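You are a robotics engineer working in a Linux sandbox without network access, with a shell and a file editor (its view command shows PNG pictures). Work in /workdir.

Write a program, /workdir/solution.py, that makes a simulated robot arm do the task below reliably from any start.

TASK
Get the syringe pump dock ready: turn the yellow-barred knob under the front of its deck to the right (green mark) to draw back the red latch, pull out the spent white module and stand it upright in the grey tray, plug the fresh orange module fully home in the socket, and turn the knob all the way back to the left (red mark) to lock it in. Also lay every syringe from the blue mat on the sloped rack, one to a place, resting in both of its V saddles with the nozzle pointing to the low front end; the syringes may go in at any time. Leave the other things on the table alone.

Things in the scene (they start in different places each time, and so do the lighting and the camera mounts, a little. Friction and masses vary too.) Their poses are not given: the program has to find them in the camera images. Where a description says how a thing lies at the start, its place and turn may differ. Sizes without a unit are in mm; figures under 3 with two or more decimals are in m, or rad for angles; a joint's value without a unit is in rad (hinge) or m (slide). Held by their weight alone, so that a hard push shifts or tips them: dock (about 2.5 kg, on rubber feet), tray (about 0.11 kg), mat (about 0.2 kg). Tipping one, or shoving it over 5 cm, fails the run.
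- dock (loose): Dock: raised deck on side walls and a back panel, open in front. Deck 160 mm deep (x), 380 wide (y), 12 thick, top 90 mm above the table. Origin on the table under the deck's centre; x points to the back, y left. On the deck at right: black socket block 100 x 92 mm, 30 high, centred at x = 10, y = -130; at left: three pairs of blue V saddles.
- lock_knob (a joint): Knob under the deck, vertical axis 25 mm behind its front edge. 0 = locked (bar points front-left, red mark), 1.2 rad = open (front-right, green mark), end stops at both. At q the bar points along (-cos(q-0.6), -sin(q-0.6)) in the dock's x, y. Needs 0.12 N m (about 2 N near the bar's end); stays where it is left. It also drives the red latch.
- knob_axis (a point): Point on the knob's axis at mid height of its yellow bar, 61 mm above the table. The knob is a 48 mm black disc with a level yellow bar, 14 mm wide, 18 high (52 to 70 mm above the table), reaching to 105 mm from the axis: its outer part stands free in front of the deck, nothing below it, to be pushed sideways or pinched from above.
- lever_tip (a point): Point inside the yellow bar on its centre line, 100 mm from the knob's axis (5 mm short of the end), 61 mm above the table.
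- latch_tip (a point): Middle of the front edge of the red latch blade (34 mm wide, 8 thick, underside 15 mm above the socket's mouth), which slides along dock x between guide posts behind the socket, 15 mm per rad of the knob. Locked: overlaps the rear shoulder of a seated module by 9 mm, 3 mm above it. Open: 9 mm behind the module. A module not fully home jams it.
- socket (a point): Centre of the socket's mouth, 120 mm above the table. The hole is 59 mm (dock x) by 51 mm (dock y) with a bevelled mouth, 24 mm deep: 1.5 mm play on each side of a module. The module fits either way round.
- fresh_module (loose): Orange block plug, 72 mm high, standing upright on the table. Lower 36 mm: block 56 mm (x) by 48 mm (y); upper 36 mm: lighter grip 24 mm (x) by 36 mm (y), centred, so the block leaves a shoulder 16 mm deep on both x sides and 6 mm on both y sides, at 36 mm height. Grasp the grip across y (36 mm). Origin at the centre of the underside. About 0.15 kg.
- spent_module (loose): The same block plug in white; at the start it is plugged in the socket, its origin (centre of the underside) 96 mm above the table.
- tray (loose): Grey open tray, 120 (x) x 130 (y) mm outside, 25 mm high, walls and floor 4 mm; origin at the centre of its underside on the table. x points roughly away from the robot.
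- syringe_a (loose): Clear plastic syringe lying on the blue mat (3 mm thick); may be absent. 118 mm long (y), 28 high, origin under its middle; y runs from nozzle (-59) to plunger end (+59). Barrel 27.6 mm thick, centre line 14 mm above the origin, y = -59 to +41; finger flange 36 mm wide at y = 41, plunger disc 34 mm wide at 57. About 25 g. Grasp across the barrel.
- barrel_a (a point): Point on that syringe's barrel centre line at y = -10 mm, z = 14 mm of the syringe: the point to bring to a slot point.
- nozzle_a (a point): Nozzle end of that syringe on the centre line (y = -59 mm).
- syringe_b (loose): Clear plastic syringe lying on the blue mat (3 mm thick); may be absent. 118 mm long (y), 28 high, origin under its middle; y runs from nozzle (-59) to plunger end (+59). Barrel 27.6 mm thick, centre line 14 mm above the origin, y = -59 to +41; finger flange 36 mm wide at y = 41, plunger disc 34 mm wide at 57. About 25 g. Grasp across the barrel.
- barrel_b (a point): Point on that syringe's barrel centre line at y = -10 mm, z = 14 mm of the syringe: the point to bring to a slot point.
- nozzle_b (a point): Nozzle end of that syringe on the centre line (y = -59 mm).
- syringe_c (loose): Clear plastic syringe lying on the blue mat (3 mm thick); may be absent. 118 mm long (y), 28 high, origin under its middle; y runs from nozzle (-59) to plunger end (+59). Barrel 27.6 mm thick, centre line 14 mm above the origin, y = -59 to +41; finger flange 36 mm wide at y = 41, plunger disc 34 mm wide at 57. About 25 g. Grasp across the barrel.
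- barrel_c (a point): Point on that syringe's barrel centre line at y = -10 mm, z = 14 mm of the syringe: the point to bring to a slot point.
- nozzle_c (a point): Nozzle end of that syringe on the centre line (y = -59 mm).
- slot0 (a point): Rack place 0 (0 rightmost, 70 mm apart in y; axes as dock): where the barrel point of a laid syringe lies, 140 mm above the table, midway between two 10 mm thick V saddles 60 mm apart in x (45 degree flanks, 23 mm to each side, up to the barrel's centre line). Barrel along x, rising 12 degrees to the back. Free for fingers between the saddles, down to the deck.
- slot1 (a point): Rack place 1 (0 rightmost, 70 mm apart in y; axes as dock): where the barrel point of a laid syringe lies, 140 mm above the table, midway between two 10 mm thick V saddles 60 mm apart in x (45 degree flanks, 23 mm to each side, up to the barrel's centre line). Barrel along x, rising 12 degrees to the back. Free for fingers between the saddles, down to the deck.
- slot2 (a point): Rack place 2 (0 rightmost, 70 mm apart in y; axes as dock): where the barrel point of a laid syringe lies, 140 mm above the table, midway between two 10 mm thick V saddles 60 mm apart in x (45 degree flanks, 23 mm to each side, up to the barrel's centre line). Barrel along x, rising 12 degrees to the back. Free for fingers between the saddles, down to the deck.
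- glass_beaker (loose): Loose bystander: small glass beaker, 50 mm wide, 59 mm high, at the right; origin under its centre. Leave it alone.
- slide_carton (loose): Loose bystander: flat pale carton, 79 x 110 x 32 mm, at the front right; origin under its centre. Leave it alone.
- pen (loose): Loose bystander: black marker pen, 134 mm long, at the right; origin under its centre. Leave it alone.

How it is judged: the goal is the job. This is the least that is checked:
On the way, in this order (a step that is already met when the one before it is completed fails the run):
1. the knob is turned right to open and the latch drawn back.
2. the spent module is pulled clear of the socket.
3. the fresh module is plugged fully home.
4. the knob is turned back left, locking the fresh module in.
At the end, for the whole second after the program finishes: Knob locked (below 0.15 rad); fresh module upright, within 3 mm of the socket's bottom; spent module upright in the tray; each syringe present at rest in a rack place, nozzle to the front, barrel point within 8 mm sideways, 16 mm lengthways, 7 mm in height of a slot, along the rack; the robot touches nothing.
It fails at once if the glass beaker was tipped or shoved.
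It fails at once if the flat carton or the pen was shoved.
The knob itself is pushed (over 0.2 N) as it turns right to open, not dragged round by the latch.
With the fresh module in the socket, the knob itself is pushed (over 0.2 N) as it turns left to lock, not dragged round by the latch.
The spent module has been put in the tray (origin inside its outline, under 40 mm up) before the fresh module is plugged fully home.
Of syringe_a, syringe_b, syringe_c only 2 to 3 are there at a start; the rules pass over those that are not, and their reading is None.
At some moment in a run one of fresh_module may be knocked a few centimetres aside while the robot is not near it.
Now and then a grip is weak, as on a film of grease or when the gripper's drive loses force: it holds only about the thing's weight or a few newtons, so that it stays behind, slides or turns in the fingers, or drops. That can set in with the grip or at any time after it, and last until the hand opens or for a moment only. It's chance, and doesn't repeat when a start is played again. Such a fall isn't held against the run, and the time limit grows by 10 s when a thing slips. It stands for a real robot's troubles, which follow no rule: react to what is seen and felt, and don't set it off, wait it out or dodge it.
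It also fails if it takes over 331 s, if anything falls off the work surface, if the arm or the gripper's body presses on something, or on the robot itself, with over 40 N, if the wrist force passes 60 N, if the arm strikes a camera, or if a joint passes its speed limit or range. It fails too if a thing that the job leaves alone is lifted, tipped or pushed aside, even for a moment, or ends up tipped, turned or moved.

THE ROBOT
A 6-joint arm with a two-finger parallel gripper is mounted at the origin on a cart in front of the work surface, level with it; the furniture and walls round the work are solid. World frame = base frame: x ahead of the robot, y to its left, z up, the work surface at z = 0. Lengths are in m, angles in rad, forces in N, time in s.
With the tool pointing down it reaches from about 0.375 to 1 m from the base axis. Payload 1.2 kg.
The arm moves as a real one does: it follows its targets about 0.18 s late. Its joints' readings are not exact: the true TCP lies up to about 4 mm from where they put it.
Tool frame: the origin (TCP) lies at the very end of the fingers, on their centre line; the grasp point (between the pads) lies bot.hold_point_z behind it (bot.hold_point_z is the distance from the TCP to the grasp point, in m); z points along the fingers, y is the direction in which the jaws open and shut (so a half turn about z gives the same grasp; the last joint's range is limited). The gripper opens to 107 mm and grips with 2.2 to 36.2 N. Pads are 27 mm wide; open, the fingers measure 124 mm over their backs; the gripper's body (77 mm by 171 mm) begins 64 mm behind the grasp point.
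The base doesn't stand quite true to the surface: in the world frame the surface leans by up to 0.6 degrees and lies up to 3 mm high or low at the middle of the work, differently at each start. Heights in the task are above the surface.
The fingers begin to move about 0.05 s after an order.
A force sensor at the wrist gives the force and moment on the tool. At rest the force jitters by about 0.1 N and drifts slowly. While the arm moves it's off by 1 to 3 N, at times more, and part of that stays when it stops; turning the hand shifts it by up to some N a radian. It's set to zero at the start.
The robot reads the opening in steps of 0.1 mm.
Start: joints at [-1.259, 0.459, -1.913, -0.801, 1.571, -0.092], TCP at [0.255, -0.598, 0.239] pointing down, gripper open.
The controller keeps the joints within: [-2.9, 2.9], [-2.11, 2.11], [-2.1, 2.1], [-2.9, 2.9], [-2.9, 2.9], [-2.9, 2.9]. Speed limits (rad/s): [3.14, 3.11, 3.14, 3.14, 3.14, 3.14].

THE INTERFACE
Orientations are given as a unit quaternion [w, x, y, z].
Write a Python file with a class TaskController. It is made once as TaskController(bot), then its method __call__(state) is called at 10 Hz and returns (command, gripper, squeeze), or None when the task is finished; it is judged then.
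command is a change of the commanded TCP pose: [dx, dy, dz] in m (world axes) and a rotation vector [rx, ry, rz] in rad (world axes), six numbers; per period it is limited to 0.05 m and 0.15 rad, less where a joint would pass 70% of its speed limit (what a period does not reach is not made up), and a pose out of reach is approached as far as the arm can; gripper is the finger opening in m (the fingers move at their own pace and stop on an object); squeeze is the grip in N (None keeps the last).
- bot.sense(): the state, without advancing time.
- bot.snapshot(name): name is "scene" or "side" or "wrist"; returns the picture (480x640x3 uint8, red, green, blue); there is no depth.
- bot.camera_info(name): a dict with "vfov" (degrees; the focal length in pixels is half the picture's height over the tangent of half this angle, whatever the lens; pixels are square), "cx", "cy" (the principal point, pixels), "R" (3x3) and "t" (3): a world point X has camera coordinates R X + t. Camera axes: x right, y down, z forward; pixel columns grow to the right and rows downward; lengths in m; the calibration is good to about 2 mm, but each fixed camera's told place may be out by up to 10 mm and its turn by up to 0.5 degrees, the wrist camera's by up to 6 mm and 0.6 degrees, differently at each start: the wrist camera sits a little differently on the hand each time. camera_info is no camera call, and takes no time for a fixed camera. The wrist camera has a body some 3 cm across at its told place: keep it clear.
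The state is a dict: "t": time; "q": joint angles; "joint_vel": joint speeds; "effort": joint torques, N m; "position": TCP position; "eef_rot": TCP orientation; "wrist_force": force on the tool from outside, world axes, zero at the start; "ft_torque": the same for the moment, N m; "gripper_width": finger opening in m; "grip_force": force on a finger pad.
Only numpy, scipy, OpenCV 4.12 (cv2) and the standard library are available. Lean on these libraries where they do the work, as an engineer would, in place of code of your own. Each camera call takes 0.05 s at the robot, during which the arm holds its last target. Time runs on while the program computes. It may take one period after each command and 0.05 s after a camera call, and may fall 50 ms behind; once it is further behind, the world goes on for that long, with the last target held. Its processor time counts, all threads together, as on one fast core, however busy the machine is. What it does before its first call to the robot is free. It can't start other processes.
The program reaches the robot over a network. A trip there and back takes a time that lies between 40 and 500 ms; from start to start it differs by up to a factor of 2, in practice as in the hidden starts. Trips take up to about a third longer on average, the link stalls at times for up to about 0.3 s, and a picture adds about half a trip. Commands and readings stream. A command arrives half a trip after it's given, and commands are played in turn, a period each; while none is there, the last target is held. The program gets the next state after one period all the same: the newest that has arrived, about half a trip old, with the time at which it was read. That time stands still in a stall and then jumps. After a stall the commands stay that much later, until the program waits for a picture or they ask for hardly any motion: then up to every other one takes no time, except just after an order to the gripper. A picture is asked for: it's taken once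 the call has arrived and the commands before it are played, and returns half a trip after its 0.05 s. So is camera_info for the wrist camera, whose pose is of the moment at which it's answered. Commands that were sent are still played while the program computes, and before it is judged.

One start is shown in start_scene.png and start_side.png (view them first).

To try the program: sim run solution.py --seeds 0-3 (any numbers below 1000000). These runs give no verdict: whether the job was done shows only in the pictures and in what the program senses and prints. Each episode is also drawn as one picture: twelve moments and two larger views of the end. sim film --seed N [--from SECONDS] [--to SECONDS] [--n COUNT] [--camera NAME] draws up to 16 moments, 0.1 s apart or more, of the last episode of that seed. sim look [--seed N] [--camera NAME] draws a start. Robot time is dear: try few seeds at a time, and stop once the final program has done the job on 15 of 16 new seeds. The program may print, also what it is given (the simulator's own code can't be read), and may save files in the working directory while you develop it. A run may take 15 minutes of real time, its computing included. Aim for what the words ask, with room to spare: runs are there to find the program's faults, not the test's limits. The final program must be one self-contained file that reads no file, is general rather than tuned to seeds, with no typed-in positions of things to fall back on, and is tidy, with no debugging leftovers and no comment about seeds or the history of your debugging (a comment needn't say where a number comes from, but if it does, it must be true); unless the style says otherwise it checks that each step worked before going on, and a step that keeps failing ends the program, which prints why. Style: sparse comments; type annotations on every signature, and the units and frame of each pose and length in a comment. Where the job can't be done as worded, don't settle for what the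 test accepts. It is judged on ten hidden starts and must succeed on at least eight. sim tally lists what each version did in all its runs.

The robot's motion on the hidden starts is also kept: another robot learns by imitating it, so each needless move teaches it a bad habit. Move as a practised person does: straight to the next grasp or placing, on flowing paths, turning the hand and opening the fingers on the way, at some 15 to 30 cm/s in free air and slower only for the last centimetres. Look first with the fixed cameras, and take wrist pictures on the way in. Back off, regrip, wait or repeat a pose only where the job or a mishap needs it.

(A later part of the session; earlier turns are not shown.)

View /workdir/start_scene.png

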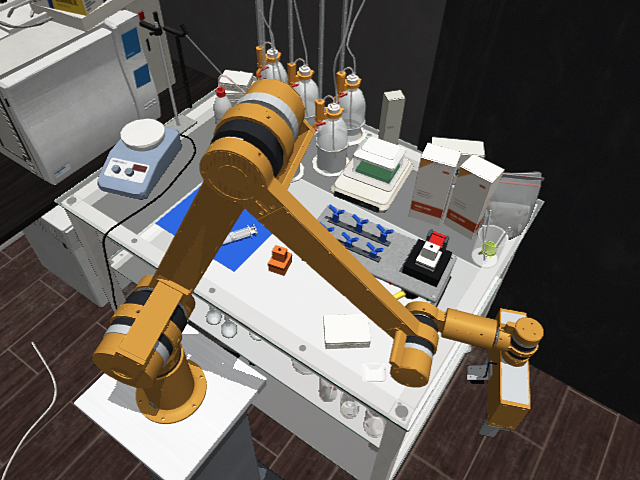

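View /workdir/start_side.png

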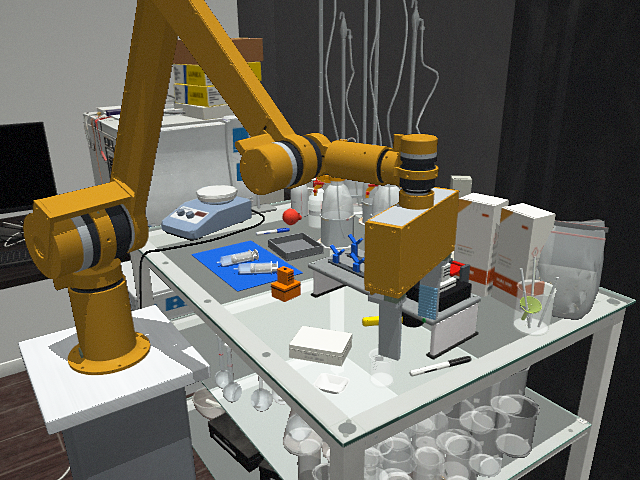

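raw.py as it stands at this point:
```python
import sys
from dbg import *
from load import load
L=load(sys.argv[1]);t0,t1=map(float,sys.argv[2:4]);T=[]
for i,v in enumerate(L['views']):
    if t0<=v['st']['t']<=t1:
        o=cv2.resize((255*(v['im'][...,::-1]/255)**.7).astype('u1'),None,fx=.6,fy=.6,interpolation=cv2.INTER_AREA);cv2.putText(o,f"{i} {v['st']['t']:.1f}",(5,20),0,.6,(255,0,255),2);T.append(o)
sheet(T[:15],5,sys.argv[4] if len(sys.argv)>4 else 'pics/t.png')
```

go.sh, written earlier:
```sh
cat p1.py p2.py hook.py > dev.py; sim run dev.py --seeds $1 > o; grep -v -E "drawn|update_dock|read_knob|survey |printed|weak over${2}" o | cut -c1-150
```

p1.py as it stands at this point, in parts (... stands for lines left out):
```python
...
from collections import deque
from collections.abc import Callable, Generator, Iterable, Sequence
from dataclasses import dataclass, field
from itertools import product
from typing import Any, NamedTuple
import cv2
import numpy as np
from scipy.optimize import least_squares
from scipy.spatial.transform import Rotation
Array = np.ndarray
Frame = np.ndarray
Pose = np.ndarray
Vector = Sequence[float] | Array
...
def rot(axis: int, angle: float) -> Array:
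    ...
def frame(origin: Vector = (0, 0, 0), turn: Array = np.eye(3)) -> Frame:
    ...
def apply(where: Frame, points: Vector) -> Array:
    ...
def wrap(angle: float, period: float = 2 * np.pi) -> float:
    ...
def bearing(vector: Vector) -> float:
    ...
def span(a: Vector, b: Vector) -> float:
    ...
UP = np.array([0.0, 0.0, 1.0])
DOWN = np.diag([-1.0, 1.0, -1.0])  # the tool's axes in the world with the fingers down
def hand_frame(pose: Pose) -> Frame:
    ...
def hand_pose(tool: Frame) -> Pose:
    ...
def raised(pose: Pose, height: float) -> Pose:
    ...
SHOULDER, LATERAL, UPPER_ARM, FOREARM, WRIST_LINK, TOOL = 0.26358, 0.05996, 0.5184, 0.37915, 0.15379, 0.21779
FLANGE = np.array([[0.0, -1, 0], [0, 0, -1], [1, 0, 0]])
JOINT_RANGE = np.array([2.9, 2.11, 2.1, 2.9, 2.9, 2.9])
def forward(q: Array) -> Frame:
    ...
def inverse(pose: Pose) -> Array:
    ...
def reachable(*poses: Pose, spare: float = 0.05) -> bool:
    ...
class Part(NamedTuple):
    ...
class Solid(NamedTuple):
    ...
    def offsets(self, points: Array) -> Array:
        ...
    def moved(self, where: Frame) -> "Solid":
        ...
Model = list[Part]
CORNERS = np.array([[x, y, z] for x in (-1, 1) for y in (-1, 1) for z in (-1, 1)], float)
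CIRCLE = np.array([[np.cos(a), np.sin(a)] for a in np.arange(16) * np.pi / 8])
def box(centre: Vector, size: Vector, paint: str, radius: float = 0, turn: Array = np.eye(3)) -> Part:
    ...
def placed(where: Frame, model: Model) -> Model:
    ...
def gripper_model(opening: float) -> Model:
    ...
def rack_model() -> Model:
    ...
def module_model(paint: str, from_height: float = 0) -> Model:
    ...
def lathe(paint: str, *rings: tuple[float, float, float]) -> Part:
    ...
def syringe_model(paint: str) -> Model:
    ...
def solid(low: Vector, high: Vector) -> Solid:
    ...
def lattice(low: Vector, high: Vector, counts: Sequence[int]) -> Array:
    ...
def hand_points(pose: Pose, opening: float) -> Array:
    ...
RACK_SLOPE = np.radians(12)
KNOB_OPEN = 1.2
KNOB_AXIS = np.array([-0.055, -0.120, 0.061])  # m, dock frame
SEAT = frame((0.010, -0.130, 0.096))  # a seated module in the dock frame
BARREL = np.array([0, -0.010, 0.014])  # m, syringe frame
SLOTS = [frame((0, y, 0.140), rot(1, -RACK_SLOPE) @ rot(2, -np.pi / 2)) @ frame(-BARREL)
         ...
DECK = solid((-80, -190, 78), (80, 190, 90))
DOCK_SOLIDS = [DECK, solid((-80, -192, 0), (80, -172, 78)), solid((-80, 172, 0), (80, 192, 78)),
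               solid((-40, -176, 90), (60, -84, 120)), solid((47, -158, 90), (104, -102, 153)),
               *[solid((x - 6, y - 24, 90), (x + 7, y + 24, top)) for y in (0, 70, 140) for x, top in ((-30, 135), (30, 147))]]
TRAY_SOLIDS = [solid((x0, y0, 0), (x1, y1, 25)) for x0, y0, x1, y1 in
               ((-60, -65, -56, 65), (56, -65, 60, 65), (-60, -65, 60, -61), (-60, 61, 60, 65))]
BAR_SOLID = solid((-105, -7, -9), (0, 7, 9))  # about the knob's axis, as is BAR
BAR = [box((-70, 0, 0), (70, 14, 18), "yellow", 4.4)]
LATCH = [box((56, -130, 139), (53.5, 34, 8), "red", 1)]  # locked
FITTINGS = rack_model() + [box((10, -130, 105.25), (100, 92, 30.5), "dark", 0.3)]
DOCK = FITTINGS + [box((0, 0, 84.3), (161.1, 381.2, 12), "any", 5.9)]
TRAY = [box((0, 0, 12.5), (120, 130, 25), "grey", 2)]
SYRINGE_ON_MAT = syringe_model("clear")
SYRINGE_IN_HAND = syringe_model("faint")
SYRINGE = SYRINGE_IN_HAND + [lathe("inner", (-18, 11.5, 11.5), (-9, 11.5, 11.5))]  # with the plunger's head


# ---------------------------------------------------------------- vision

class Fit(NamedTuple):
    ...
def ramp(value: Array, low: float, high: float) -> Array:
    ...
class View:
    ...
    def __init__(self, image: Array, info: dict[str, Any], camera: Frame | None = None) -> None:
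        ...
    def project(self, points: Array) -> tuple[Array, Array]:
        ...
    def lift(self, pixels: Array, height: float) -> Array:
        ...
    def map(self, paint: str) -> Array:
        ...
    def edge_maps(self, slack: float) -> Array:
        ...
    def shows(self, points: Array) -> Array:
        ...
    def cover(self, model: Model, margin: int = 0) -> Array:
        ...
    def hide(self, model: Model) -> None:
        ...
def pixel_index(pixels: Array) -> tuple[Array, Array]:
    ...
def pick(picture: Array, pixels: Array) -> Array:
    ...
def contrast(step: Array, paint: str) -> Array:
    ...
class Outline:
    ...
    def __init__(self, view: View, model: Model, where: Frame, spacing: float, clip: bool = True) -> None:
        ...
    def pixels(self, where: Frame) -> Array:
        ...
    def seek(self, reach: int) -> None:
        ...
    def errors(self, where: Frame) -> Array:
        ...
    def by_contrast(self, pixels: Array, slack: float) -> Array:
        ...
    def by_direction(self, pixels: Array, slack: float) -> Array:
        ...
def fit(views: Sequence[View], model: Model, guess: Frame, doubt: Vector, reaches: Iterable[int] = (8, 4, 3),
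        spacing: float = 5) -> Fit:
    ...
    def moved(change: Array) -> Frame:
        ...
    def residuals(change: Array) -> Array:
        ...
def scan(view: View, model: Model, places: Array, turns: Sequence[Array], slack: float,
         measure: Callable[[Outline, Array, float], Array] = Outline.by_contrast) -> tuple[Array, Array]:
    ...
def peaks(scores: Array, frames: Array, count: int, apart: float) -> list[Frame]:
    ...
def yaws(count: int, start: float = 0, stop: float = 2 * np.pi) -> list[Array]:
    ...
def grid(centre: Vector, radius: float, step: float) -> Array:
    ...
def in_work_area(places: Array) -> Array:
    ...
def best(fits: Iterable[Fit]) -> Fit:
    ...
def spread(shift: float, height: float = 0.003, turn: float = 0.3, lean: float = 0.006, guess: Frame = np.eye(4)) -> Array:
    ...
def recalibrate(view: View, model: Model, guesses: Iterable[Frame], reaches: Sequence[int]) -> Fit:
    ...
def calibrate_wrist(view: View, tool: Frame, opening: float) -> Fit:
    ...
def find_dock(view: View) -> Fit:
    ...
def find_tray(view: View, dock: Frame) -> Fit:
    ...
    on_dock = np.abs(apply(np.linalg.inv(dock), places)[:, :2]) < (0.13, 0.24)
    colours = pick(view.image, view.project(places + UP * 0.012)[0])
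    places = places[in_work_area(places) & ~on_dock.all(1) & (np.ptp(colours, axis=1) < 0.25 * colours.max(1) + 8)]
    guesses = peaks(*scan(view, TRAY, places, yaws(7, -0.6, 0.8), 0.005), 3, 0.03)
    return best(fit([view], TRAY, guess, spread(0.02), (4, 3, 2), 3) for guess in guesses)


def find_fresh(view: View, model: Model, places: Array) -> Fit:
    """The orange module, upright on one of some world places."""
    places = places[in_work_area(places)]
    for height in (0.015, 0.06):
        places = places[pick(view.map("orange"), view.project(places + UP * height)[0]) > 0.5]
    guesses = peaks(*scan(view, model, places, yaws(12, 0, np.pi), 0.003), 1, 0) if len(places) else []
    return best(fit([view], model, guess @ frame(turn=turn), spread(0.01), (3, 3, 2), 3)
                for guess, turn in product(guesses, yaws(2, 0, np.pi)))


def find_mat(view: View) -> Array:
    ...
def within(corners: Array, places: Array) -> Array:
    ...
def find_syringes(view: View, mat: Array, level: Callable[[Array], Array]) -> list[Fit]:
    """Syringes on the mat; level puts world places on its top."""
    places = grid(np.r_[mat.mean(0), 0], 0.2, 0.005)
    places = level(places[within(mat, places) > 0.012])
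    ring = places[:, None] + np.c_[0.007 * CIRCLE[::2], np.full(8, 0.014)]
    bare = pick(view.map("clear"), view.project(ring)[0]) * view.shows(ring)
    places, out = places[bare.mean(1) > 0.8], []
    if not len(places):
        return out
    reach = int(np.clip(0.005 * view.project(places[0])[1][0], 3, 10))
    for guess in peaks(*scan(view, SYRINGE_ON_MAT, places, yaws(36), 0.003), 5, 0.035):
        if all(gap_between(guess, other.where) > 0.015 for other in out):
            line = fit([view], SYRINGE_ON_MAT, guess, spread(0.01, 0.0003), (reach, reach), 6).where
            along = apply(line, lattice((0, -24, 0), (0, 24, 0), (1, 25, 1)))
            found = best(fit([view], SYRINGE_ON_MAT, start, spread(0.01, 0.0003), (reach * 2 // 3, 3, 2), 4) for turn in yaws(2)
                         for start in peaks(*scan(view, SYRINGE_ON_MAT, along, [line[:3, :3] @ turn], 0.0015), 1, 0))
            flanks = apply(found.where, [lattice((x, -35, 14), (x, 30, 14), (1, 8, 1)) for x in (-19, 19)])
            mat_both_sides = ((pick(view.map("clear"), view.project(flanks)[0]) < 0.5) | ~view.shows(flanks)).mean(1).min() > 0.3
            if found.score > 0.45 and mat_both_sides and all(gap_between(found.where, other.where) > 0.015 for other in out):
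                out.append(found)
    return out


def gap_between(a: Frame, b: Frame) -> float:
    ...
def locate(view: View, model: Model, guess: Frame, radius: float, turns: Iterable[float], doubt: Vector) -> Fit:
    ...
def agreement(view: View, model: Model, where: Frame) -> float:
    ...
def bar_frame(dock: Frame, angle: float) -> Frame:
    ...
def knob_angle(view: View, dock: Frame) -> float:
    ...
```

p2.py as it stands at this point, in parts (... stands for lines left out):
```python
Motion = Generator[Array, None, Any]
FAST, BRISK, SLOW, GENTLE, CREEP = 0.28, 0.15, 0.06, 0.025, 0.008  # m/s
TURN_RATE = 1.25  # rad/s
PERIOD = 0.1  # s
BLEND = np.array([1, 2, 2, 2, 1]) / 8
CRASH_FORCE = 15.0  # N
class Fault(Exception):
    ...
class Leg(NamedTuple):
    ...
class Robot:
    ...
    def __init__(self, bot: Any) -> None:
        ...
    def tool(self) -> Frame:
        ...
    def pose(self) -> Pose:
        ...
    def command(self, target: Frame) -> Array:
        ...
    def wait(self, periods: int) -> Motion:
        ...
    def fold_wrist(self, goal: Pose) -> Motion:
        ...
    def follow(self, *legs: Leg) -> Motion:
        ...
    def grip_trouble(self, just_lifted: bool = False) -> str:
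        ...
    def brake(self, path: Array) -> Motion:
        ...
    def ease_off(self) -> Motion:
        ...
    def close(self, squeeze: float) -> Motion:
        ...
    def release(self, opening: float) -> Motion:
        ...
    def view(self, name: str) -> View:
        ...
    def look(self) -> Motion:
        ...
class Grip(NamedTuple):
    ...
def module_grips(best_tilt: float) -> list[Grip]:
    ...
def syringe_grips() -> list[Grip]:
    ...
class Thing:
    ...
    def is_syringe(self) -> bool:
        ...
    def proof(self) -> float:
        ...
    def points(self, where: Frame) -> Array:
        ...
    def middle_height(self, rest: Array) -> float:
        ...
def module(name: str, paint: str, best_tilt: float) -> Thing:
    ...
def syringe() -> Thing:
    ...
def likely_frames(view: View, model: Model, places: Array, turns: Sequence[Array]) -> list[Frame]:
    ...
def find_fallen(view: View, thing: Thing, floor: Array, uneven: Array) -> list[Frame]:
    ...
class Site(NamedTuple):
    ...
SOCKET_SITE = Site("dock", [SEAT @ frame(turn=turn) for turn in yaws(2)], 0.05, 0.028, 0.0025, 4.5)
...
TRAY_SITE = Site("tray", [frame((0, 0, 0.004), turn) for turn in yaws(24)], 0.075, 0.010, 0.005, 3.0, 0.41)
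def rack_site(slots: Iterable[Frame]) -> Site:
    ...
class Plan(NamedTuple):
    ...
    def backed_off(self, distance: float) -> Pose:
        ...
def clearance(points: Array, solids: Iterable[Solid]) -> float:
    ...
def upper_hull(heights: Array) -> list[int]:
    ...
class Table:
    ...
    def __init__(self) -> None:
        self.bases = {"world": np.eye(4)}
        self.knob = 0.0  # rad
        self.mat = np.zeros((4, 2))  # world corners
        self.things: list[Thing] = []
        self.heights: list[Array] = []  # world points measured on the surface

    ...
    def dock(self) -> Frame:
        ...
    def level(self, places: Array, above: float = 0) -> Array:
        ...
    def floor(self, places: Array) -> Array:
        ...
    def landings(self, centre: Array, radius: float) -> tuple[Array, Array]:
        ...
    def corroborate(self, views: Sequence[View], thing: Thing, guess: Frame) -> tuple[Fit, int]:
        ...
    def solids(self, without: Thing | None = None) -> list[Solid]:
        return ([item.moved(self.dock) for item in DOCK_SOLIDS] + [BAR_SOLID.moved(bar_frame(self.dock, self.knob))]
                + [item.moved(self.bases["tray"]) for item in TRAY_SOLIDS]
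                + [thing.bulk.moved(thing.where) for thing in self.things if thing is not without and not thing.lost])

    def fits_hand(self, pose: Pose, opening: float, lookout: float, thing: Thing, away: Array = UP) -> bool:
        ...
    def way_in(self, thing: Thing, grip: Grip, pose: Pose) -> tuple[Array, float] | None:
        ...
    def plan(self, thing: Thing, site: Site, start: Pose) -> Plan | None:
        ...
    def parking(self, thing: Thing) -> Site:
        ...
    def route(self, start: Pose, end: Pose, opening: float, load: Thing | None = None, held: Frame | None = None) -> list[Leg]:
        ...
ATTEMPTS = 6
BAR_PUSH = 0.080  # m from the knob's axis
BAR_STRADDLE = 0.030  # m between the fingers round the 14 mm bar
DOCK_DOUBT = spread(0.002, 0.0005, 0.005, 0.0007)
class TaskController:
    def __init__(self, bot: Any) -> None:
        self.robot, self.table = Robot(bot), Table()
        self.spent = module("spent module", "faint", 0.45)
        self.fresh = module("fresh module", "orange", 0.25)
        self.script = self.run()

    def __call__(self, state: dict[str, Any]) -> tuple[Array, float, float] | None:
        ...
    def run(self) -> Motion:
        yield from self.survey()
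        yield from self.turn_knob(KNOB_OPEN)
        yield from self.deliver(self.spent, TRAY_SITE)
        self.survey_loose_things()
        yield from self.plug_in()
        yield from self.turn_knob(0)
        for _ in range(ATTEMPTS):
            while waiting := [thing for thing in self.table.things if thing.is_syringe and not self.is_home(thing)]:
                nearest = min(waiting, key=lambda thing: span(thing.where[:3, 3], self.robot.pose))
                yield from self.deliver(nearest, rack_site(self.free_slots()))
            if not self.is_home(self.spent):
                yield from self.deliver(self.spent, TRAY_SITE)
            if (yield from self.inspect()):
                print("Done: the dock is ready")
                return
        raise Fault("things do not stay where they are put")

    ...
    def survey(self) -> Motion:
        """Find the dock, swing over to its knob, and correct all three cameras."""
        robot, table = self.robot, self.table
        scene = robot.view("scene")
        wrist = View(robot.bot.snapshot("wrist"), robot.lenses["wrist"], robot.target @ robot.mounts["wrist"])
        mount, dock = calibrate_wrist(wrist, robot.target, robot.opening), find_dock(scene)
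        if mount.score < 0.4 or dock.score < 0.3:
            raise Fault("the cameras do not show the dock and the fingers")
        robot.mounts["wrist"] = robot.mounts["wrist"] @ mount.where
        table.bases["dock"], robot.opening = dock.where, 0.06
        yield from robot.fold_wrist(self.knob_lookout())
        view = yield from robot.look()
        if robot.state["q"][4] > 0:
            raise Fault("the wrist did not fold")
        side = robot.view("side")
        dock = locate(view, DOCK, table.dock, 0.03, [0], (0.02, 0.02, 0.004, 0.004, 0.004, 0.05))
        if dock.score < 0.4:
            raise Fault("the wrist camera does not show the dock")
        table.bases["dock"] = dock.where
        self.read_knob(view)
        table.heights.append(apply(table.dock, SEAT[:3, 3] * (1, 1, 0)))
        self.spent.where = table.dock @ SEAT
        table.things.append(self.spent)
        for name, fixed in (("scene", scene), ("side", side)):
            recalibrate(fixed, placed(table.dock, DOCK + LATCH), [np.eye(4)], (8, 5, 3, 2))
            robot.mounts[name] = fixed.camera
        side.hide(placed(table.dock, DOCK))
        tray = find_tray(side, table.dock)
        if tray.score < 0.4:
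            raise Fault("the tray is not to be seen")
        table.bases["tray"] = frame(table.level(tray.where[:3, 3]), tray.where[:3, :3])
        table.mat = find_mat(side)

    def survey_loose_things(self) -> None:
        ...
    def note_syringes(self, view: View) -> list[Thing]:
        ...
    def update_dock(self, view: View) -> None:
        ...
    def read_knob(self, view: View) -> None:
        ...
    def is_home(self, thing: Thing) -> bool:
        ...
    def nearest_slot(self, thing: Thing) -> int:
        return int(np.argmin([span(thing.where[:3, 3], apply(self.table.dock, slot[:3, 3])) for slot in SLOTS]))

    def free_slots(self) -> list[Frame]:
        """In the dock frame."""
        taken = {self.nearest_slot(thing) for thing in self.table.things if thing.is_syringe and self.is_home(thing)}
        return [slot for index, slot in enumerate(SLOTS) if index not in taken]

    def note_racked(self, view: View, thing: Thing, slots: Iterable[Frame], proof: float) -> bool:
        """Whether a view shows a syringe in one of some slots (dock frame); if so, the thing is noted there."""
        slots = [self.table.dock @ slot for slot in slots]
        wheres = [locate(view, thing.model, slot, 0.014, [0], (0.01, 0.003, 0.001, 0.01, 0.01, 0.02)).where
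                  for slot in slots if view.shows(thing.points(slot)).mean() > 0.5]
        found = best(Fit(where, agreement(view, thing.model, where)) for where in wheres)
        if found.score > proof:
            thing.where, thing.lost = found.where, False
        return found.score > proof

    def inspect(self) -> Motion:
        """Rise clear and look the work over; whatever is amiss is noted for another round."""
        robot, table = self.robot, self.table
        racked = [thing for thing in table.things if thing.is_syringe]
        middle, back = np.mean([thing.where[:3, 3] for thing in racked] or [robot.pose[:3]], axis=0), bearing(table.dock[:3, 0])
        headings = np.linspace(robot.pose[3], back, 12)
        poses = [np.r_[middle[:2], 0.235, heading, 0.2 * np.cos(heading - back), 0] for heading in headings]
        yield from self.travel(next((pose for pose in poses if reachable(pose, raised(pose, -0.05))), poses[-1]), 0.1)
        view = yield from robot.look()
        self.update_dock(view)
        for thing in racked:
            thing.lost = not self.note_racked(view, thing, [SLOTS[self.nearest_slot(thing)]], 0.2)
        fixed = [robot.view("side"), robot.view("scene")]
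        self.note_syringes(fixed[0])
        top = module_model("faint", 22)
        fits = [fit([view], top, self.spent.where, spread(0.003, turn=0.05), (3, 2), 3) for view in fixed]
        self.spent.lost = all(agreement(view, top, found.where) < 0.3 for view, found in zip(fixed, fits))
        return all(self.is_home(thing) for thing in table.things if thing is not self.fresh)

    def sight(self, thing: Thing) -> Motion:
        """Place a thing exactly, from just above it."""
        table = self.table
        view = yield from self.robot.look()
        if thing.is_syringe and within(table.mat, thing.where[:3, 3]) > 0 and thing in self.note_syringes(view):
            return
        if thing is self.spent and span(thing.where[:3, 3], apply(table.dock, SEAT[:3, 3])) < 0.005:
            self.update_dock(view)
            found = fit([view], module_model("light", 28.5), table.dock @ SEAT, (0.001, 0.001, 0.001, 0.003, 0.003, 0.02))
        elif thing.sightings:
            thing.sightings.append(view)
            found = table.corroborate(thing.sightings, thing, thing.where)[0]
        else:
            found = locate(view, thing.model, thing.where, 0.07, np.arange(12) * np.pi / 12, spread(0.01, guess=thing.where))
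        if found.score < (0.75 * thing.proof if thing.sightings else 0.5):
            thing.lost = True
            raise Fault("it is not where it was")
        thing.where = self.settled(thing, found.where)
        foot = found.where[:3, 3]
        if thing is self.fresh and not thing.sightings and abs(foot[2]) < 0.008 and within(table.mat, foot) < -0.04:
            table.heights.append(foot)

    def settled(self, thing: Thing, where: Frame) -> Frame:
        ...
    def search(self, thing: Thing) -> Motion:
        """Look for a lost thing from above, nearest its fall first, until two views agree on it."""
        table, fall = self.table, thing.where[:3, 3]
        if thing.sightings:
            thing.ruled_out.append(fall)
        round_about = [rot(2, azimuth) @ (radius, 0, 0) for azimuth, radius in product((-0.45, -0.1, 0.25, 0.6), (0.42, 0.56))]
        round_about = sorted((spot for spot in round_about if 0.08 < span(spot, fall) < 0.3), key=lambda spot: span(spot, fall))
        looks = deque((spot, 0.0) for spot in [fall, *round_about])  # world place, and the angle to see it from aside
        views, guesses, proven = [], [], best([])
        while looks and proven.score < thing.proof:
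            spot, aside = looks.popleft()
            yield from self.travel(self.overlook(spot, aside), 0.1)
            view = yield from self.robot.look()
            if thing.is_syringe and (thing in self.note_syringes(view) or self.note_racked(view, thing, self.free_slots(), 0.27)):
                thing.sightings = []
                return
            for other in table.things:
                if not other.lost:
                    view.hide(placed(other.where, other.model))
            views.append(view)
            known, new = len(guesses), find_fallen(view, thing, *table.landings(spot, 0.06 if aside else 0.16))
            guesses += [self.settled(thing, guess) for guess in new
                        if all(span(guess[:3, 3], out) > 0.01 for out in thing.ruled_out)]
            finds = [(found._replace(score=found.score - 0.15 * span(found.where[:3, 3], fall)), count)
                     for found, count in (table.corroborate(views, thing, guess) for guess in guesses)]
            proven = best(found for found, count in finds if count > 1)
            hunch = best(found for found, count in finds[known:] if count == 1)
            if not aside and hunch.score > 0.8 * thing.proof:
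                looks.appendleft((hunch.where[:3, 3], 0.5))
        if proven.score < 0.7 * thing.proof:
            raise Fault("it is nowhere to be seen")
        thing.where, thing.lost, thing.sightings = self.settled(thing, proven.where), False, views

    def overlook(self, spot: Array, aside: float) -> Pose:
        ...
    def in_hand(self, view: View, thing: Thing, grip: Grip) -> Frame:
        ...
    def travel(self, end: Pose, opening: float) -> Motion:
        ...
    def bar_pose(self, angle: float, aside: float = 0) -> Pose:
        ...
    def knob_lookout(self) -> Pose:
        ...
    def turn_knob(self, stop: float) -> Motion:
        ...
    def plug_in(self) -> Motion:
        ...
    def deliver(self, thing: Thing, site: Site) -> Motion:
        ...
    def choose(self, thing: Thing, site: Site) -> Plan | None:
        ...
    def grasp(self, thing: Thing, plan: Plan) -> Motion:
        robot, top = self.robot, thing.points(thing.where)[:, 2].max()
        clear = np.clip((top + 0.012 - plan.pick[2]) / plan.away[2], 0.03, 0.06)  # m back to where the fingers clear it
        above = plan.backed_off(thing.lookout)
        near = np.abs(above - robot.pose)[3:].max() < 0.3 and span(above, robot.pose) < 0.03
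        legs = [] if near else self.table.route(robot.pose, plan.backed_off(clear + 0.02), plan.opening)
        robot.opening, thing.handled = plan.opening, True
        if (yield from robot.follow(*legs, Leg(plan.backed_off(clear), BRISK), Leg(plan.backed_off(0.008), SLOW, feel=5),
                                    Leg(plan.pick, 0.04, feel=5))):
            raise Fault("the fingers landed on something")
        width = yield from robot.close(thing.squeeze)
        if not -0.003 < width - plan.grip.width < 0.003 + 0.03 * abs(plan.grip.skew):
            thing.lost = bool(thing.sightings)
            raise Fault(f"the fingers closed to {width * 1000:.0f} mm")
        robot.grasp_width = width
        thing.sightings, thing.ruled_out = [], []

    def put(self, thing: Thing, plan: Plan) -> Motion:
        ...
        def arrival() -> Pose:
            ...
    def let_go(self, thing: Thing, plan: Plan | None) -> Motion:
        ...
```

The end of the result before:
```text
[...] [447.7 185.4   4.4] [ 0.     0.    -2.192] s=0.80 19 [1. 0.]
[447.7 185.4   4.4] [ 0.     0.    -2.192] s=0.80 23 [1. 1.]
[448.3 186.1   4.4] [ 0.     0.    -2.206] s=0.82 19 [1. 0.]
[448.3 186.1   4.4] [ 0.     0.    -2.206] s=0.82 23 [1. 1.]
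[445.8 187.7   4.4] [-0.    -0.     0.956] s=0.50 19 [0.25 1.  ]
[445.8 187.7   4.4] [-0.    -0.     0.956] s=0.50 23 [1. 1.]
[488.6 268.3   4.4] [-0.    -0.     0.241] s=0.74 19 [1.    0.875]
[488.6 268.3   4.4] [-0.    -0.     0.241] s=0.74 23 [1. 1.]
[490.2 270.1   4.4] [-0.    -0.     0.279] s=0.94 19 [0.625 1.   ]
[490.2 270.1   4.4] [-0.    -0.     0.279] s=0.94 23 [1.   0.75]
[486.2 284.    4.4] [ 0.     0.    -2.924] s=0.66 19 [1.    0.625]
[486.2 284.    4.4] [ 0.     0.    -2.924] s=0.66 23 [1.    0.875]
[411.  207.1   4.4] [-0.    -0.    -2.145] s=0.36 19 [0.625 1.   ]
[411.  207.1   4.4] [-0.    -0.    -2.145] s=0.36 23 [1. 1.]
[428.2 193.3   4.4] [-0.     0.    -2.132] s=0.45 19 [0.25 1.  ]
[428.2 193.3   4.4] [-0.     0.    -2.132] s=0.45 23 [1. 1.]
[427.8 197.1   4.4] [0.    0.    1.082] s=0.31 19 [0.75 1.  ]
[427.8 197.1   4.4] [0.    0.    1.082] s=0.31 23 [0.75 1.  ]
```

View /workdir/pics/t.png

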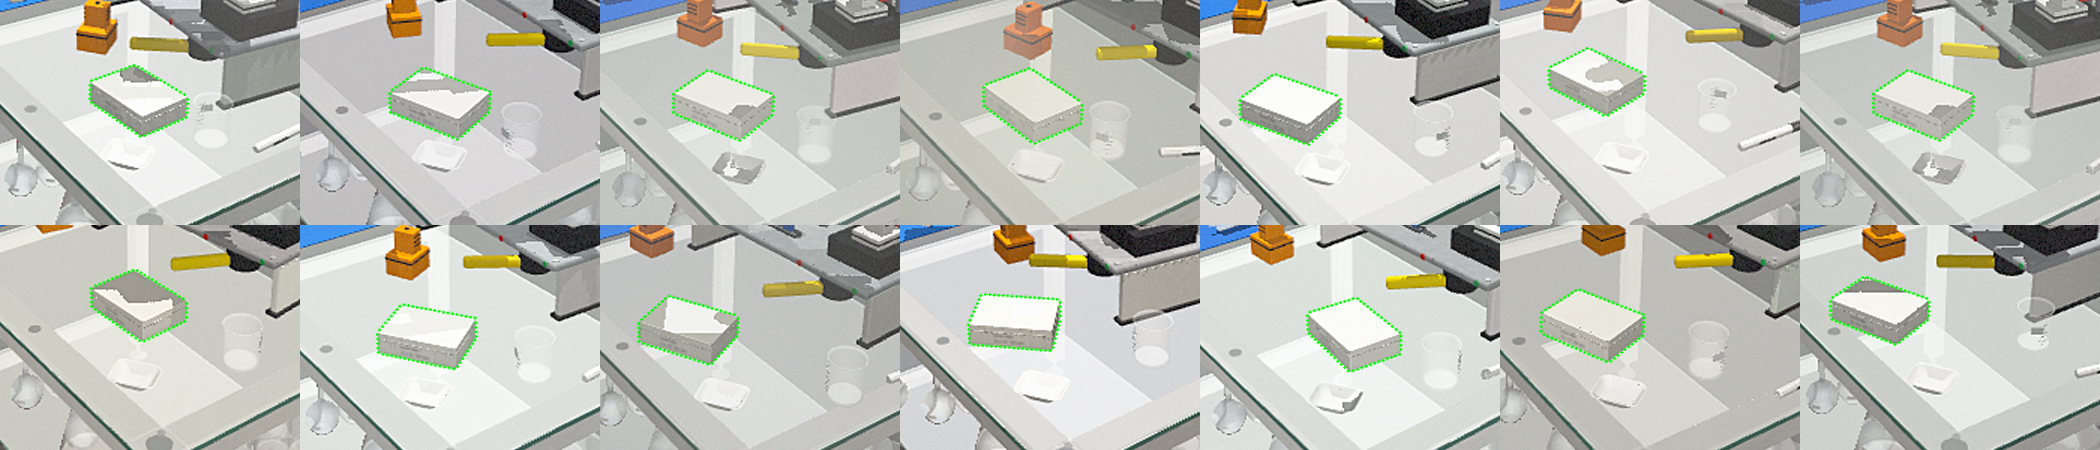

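```bash
cd /workdir && python3 - <<'E'
def sub(s,a,b):
    assert s.count(a)==1,(s.count(a),a)
    return s.replace(a,b)
def between(s,a,b,new):
    i=s.index(a);return s[:i]+new+s[s.index(b,i):]
s=open('p1.py').read()
s=sub(s,"for x in (-19, 19)","for x in (-23, 23)")
s=sub(s,'SYRINGE_ON_MAT =','CARTON = [box((0, 0, 16), (79, 110, 32), "faint", 1)]\nCARTON_SOLID = solid((-42, -58, 0), (42, 58, 34))\nSYRINGE_ON_MAT =')
s=sub(s,"def find_fresh(",'''def find_carton(view: View, dock: Frame, places: Array) -> Fit:
    """The carton, on one of some world places in front of the dock's right half."""
    places = places[in_work_area(places) & (apply(np.linalg.inv(dock), places)[:, :2] < (-0.11, 0.05)).all(1)]
    guesses = peaks(*scan(view, CARTON, places, yaws(18, 0, np.pi), 0.004, Outline.by_direction), 4, 0.015)
    frames = [fit([view], CARTON, guess, spread(0.01, 0.001), (4, 3, 2), 3).where for guess in guesses]
    return best(Fit(where, agreement(view, CARTON, where)) for where in frames)


def find_racked(view: View, slot: Frame) -> Fit:
    """A syringe in a slot given in the world; it may have slid lengthways."""
    along = apply(slot, lattice((0, -16, 0), (0, 16, 0), (1, 17, 1)))
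    guesses = peaks(*scan(view, SYRINGE, along, [slot[:3, :3]], 0.0015, Outline.by_direction), 1, 0)
    frames = [fit([view], SYRINGE, guess, (0.003, 0.002, 0.001, 0.005, 0.005, 0.01), (4, 3, 3), 4).where for guess in guesses]
    return best(Fit(where, agreement(view, SYRINGE, where)) for where in frames)


def find_fresh(''')
open('p1.py','w').write(s)
s=open('p2.py').read()
s=between(s,"    def note_racked","    def inspect",'''    def note_racked(self, view: View, thing: Thing, slots: Iterable[Frame]) -> bool:
        """Whether a view shows a syringe in one of some slots (dock frame); if so, the thing is noted there."""
        found = best(find_racked(view, self.table.dock @ slot) for slot in slots)
        if found.score > 0.24:
            thing.where, thing.lost = found.where, False
        return found.score > 0.24

''')
s=sub(s,"[SLOTS[self.nearest_slot(thing)]], 0.2)","[SLOTS[self.nearest_slot(thing)]])")
s=sub(s,"self.free_slots(), 0.27)","self.free_slots())")
s=sub(s,"        self.things: list[Thing] = []\n","        self.things: list[Thing] = []\n        self.bystanders: list[Solid] = []  # in the world\n")
s=sub(s,'''for item in TRAY_SOLIDS]
''','''for item in TRAY_SOLIDS] + self.bystanders
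''')
s=sub(s,'''        if thing.sightings:
            thing.ruled_out.append(fall)
''','''        if thing.sightings:
            thing.ruled_out.append(fall)
        if not table.bystanders:
            carton = find_carton(self.overview, table.dock, table.level(grid(table.dock[:3, 3], 0.4, 0.007)))
            table.bystanders = [CARTON_SOLID.moved(carton.where)] if carton.score > 0.5 else []
''')
s=sub(s,"        table.mat = find_mat(side)\n","        table.mat, self.overview = find_mat(side), side\n")
s=sub(s,"        self.script = self.run()\n","        self.overview: View | None = None  # from the side, with the arm out of the way\n        self.script = self.run()\n")
s=sub(s,'''        if (yield from robot.follow(*legs, Leg(plan.backed_off(clear), BRISK), Leg(plan.backed_off(0.008), SLOW, feel=5),
                                    Leg(plan.pick, 0.04, feel=5))):
''','''        speed = GENTLE if thing.sightings else SLOW
        if (yield from robot.follow(*legs, Leg(plan.backed_off(clear), BRISK), Leg(plan.backed_off(0.008), speed, feel=5),
                                    Leg(plan.pick, min(speed, 0.04), feel=5))):
''')
open('p2.py','w').write(s)
E
cat p1.py p2.py > sol.py; awk 'length>130{print FNR": "$0}' sol.py; python3 -m pyflakes sol.py
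echo '{"4724":[["fr",1,14,"drop"],["sy",2,16,"drop"]]}' > drops.json; bash go.sh 7 "|in_hand"; bash go.sh 15-19 "|in_hand| put | grasp "
```

```text
seed 7: ran (74.64 s, 5.96 s of it while the program computed)
  peaks (forces smoothed over 0.04 s; joint_speed as a share of its limit): {'wrist_N': 27.77, 'joint_speed': 0.47}
    d/q_4724.pk
    10.8 sight spent module[ 555.2 -281.6   95.3] [ 0.007  0.004 -0.08 ] [0.99]
    12.8 grasp [ 0.5589 -0.2822  0.1425 -0.083   0.4455  0.0078] w=0.036 skew=0.0 o=0.054 tray []
    18.6 put [ 0. -0.  0.] [-0.  0.  0.] [0.96, 0.68]
    18.9 survey_loose_things [[0.619, 0.274], [0.42, 0.327], [0.409, 0.176], [0.377, -0.063]] [1.0, 0.5, 0.86, 0.77, 0.68, 0.81, 0.89, 0.68]
    21.8 sight fresh module[378.5 -64.4   1.1] [ 0.004 -0.004  0.678] [0.98, 0.47]
    23.6 grasp [ 0.38   -0.0634  0.0458  0.6771  0.2543  0.0046] w=0.036 skew=0.0 o=0.054 dock []
    24.9 FORCED ['fr', 1, 14, 'drop']
    25.1 WEAK 0.0 tick 16
    Trouble with the fresh module: it slipped out of the fingers
    33.3 search fresh module[ 443.5 -166.7   28. ] [-1.836  1.568  1.773] [0.68, 0.24, 0.28, 0.34, 0.66, 0.31, 0.24, 0.24]
    35.9 sight fresh module[ 443.3 -165.7   28.8] [-1.152  1.569  2.456] [0.73]
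    39.2 grasp [ 0.4272 -0.1738  0.0214  0.4658  0.3999  0.0023] w=0.048 skew=0.0 o=0.066 world []
    43.9 put [ 0. -0.  0.] [-0.  0.  0.] []
    45.8 sight fresh module[451.1  46.5  30.6] [-2.27   1.566  0.973] [0.95, 0.95]
    47.8 grasp [0.3969 0.0411 0.0225 0.1015 0.0037 0.0035] w=0.036 skew=0.0 o=0.054 world []
    51.7 put [ 0. -0.  0.] [-0.  0.  0.] []
    53.0 sight fresh module[450.5  45.5  31.2] [-2.254  1.566  0.988] [0.92, 0.92]
    55.1 grasp [0.3963 0.0401 0.0231 0.1    0.0037 0.0036] w=0.036 skew=0.0 o=0.054 world []
    58.9 put [ 0. -0.  0.] [-0.  0.  0.] []
    60.2 sight fresh module[450.9  45.6  31.1] [-2.237  1.566  1.005] [0.93, 0.92]
    62.2 grasp [0.3967 0.0401 0.0229 0.1009 0.0039 0.0039] w=0.036 skew=0.0 o=0.054 world []
    66.1 put [ 0. -0.  0.] [-0.  0.  0.] []
    67.4 sight fresh module[450.9  45.6  31.1] [-2.312  1.566  0.931] [0.93, 0.93]
    69.4 grasp [0.3967 0.0401 0.0229 0.1008 0.0039 0.0034] w=0.036 skew=0.0 o=0.054 world []
    73.2 put [ 0. -0.  0.] [-0.  0.  0.] []
    Stopped: the fresh module could not be put in its place
1 run
seed 15: ran (73.61 s, 2.0 s of it while the program computed)
  peaks (forces smoothed over 0.04 s; joint_speed as a share of its limit): {'wrist_N': 13.9, 'joint_speed': 0.47}
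    d/q_2839.pk
    11.8 sight spent module[ 626.8 -332.    90.9] [ 0.003  0.009 -0.016] [0.98]
    20.4 survey_loose_things [[0.618, 0.29], [0.412, 0.275], [0.437, 0.347], [0.44, 0.17], [0.429, -0.038]] [0.88, 0.76, 0.87, 0.84, 0.73, 0.7, 0.7, 0
    23.4 sight fresh module[430.5 -38.9  -2.4] [-0.001 -0.003  1.479] [0.97, 0.5]
    33.1 plug_in [ 0.  -0.1 -0.7] [ 0.01 -0.    0.01] [0.69]
    39.6 sight syringe[441.1 167.    2. ] [ 0.01   0.002 -1.114] [0.6, 0.31, 0.51, 0.63, 0.27, 0.64, 0.73, 0.33]
    50.3 sight syringe[414.1 271.7   2.7] [0.008 0.002 1.379] [0.49, 0.65, 0.3, 0.29, 0.34, 0.69]
    61.5 sight syringe[438.7 342.5   3.1] [ 0.009  0.004 -1.591] [0.49, 0.67, 0.25]
    71.9 inspect (True, [(False, [-1.0, 70.0, 138.0]), (False, [0.0, -1.0, 139.0]), (False, [0.0, 140.0, 140.0])]) [0.32, 0.32, 0.3, 0.33, 0.33, 0.42,
    Done: the dock is ready
seed 16: ran (66.02 s, 1.95 s of it while the program computed)
  peaks (forces smoothed over 0.04 s; joint_speed as a share of its limit): {'wrist_N': 10.26, 'joint_speed': 0.48}
    d/q_7260.pk
    11.2 sight spent module[ 600.3 -268.9   99.8] [-0.007  0.003 -0.035] [0.99]
    13.3 WEAK 8.7 tick 2
    Trouble with the spent module: the grip went slack
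    15.7 sight spent module[ 600.  -269.4   99.8] [-0.006  0.003 -0.039] [1.0]
    24.4 survey_loose_things [[0.624, 0.304], [0.421, 0.315], [0.494, 0.285], [0.472, -0.064]] [1.0, 0.59, 0.7, 0.71, 0.83, 0.65, 0.69, 0.55]
    27.4 sight fresh module[471.7 -65.5   3.9] [0.005 0.002 2.91 ] [0.97, 0.51]
    36.4 plug_in [ 0.1 -0.4 -0.4] [0.016 0.008 0.011] [0.67]
    43.4 sight syringe[496.3 271.5   5.8] [-0.002 -0.001 -0.103] [0.84, 0.68, 0.3, 0.74, 0.75, 0.37]
    55.0 sight syringe[421.1 311.1   5.8] [ 0.003  0.002 -0.395] [0.63, 0.77, 0.31]
    64.4 inspect (True, [(False, [0.0, 70.0, 140.0]), (False, [1.0, 141.0, 139.0])]) [0.29, 0.35, 0.2, 0.27, 0.29, 0.22, 0.6, 0.32]
    Done: the dock is ready
seed 17: ran (68.35 s, 2.37 s of it while the program computed)
  peaks (forces smoothed over 0.04 s; joint_speed as a share of its limit): {'wrist_N': 13.21, 'joint_speed': 0.47}
    d/q_0690.pk
    11.5 sight spent module[ 642.3 -254.9   95.7] [ 0.004 -0.002  0.13 ] [0.98]
    19.5 survey_loose_things [[0.618, 0.235], [0.468, 0.163], [0.408, 0.244], [0.452, 0.337], [0.42, -0.017]] [0.7, 0.71, 0.73, 0.71, 0.9, 0.73, 0.83,
    22.3 sight fresh module[391.3 -55.9   2. ] [-0.    -0.002  1.086] [0.99, 0.48]
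    31.6 plug_in [ 0.  -0.1 -0.3] [0.008 0.003 0.009] [0.77]
    37.8 sight syringe[455.4 167.9   7.6] [ 0.002  0.002 -1.789] [0.66, 0.26, 0.75, 0.66, 0.43, 0.69, 0.7, 0.37]
    47.0 sight syringe[411.7 248.5   8.3] [ 0.001  0.001 -1.6  ] [0.55, 0.77, 0.28, 0.85, 0.83, 0.45]
    56.9 sight syringe[457.8 340.7   9.3] [-0.     0.003 -1.23 ] [0.52, 0.83, 0.31]
    66.6 inspect (True, [(False, [1.0, 141.0, 139.0]), (False, [3.0, 70.0, 139.0]), (False, [2.0, 0.0, 140.0])]) [0.29, 0.34, 0.24, 0.19, 0.13, 0.18, 
    Done: the dock is ready
seed 18: ran (24.72 s, 1.09 s of it while the program computed)
  peaks (forces smoothed over 0.04 s; joint_speed as a share of its limit): {'wrist_N': 11.88, 'joint_speed': 0.48}
    d/q_8880.pk
    11.6 sight spent module[ 631.  -286.1   98.6] [-0.002 -0.003  0.076] [1.0]
    20.3 survey_loose_things [[0.615, 0.295], [0.41, 0.336], [0.411, 0.177], [0.475, -0.063]] [0.97, 0.6, 0.85, 0.8, 0.73, 0.92, 0.88, 0.61]
    23.2 sight fresh module[533.6 -59.4   1.5] [-0.005  0.     1.374] [0.57, 0.57]
seed 19: ran (23.12 s, 1.09 s of it while the program computed)
  peaks (forces smoothed over 0.04 s; joint_speed as a share of its limit): {'wrist_N': 11.81, 'joint_speed': 0.48}
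    d/q_0875.pk
    11.1 sight spent module[ 611.  -184.5   95.4] [ 0.003  0.002 -0.129] [0.96]
    18.9 survey_loose_things [[0.622, 0.292], [0.441, 0.34], [0.459, 0.188], [0.547, 0.028]] [0.9, 0.56, 0.87, 0.97, 0.72, 0.8, 0.81, 0.69]
    21.6 sight fresh module[549.5  26.6  -0. ] [-0.001  0.001  2.108] [0.7, 0.42]
5 run
```

```bash
cd /workdir && grep -A12 -E "^seed 1[89]: ran" o | grep -v -E "update_dock|read_knob" | tail -8; grep -B2 -A8 -E "no room|Stopped|Traceback" o | cut -c1-160 | head -50; for k in 8880 0875 0690 7260 2839; do cp d/q_$k.pk keep/n_$k.pk; done; python3 raw.py 8880 4 30 pics/a.png; python3 raw.py 0875 4 30 pics/b.png; python3 -c "
import cv2,numpy as np
cv2.imwrite('pics/t.png',np.vstack([cv2.imread(f'pics/{x}.png') for x in 'ab']))"
```

View /workdir/pics/t.png

```text
  printed:
    d/q_0875.pk
    5.3 survey dock [616.3 -52.    0.1] [ 0.005  0.001 -0.123] tray [618.5 299.5  -0.5] [ 0.001  0.    -0.031] [0.66, 0.73, 0.88, 0.51, 0.44]
    11.1 sight spent module[ 611.  -184.5   95.4] [ 0.003  0.002 -0.129] [0.96]
    12.8 grasp [ 0.6146 -0.1851  0.1425 -0.1304  0.4475  0.0032] w=0.036 skew=0.0 o=0.054 tray []
    16.4 in_hand [-0.8  0.   0.2] [0.   0.01 0.  ] [0.73, 0.76]
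    18.7 put [0. 0. 0.] [-0.  0. -0.] [0.7, 0.6]
    18.9 survey_loose_things [[0.622, 0.292], [0.441, 0.34], [0.459, 0.188], [0.547, 0.028]] [0.9, 0.56, 0.87, 0.97, 0.72, 0.8, 0.81, 0.69]
    20.3 survey_loose_things [[0.615, 0.295], [0.41, 0.336], [0.411, 0.177], [0.475, -0.063]] [0.97, 0.6, 0.85, 0.8, 0.73, 0.92, 0.88, 0.61]
    23.2 sight fresh module[533.6 -59.4   1.5] [-0.005  0.     1.374] [0.57, 0.57]
    There is no room to grasp the fresh module
    Stopped: the fresh module could not be put in its place
seed 19: ran (23.12 s, 1.09 s of it while the program computed)
  peaks (forces smoothed over 0.04 s; joint_speed as a share of its limit): {'wrist_N': 11.81, 'joint_speed': 0.48}
  printed:
    d/q_0875.pk
    5.3 read_knob 0.021 [0.75, 0.75, 0.66, 0.65, 0.66, 0.9, 0.36, 0.95]
    5.3 survey dock [616.3 -52.    0.1] [ 0.005  0.001 -0.123] tray [618.5 299.5  -0.5] [ 0.001  0.    -0.031] [0.66, 0.73, 0.88, 0.51, 0.44]
    8.6 read_knob 1.198 [0.83]
    11.1 update_dock [617.2 -53.8   0.2] [ 0.004  0.001 -0.127] [0.92]
--
    18.9 survey_loose_things [[0.622, 0.292], [0.441, 0.34], [0.459, 0.188], [0.547, 0.028]] [0.9, 0.56, 0.87, 0.97, 0.72, 0.8, 0.81, 0.69]
    21.6 sight fresh module[549.5  26.6  -0. ] [-0.001  0.001  2.108] [0.7, 0.42]
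    There is no room to grasp the fresh module
    Stopped: the fresh module could not be put in its place
seed 15 drawn, picture: /workdir/pics/film_68_15.png
seed 16 drawn, picture: /workdir/pics/film_68_16.png
seed 17 drawn, picture: /workdir/pics/film_68_17.png
seed 18 drawn, picture: /workdir/pics/film_68_18.png
seed 19 drawn, picture: /workdir/pics/film_68_19.png
5 run
```

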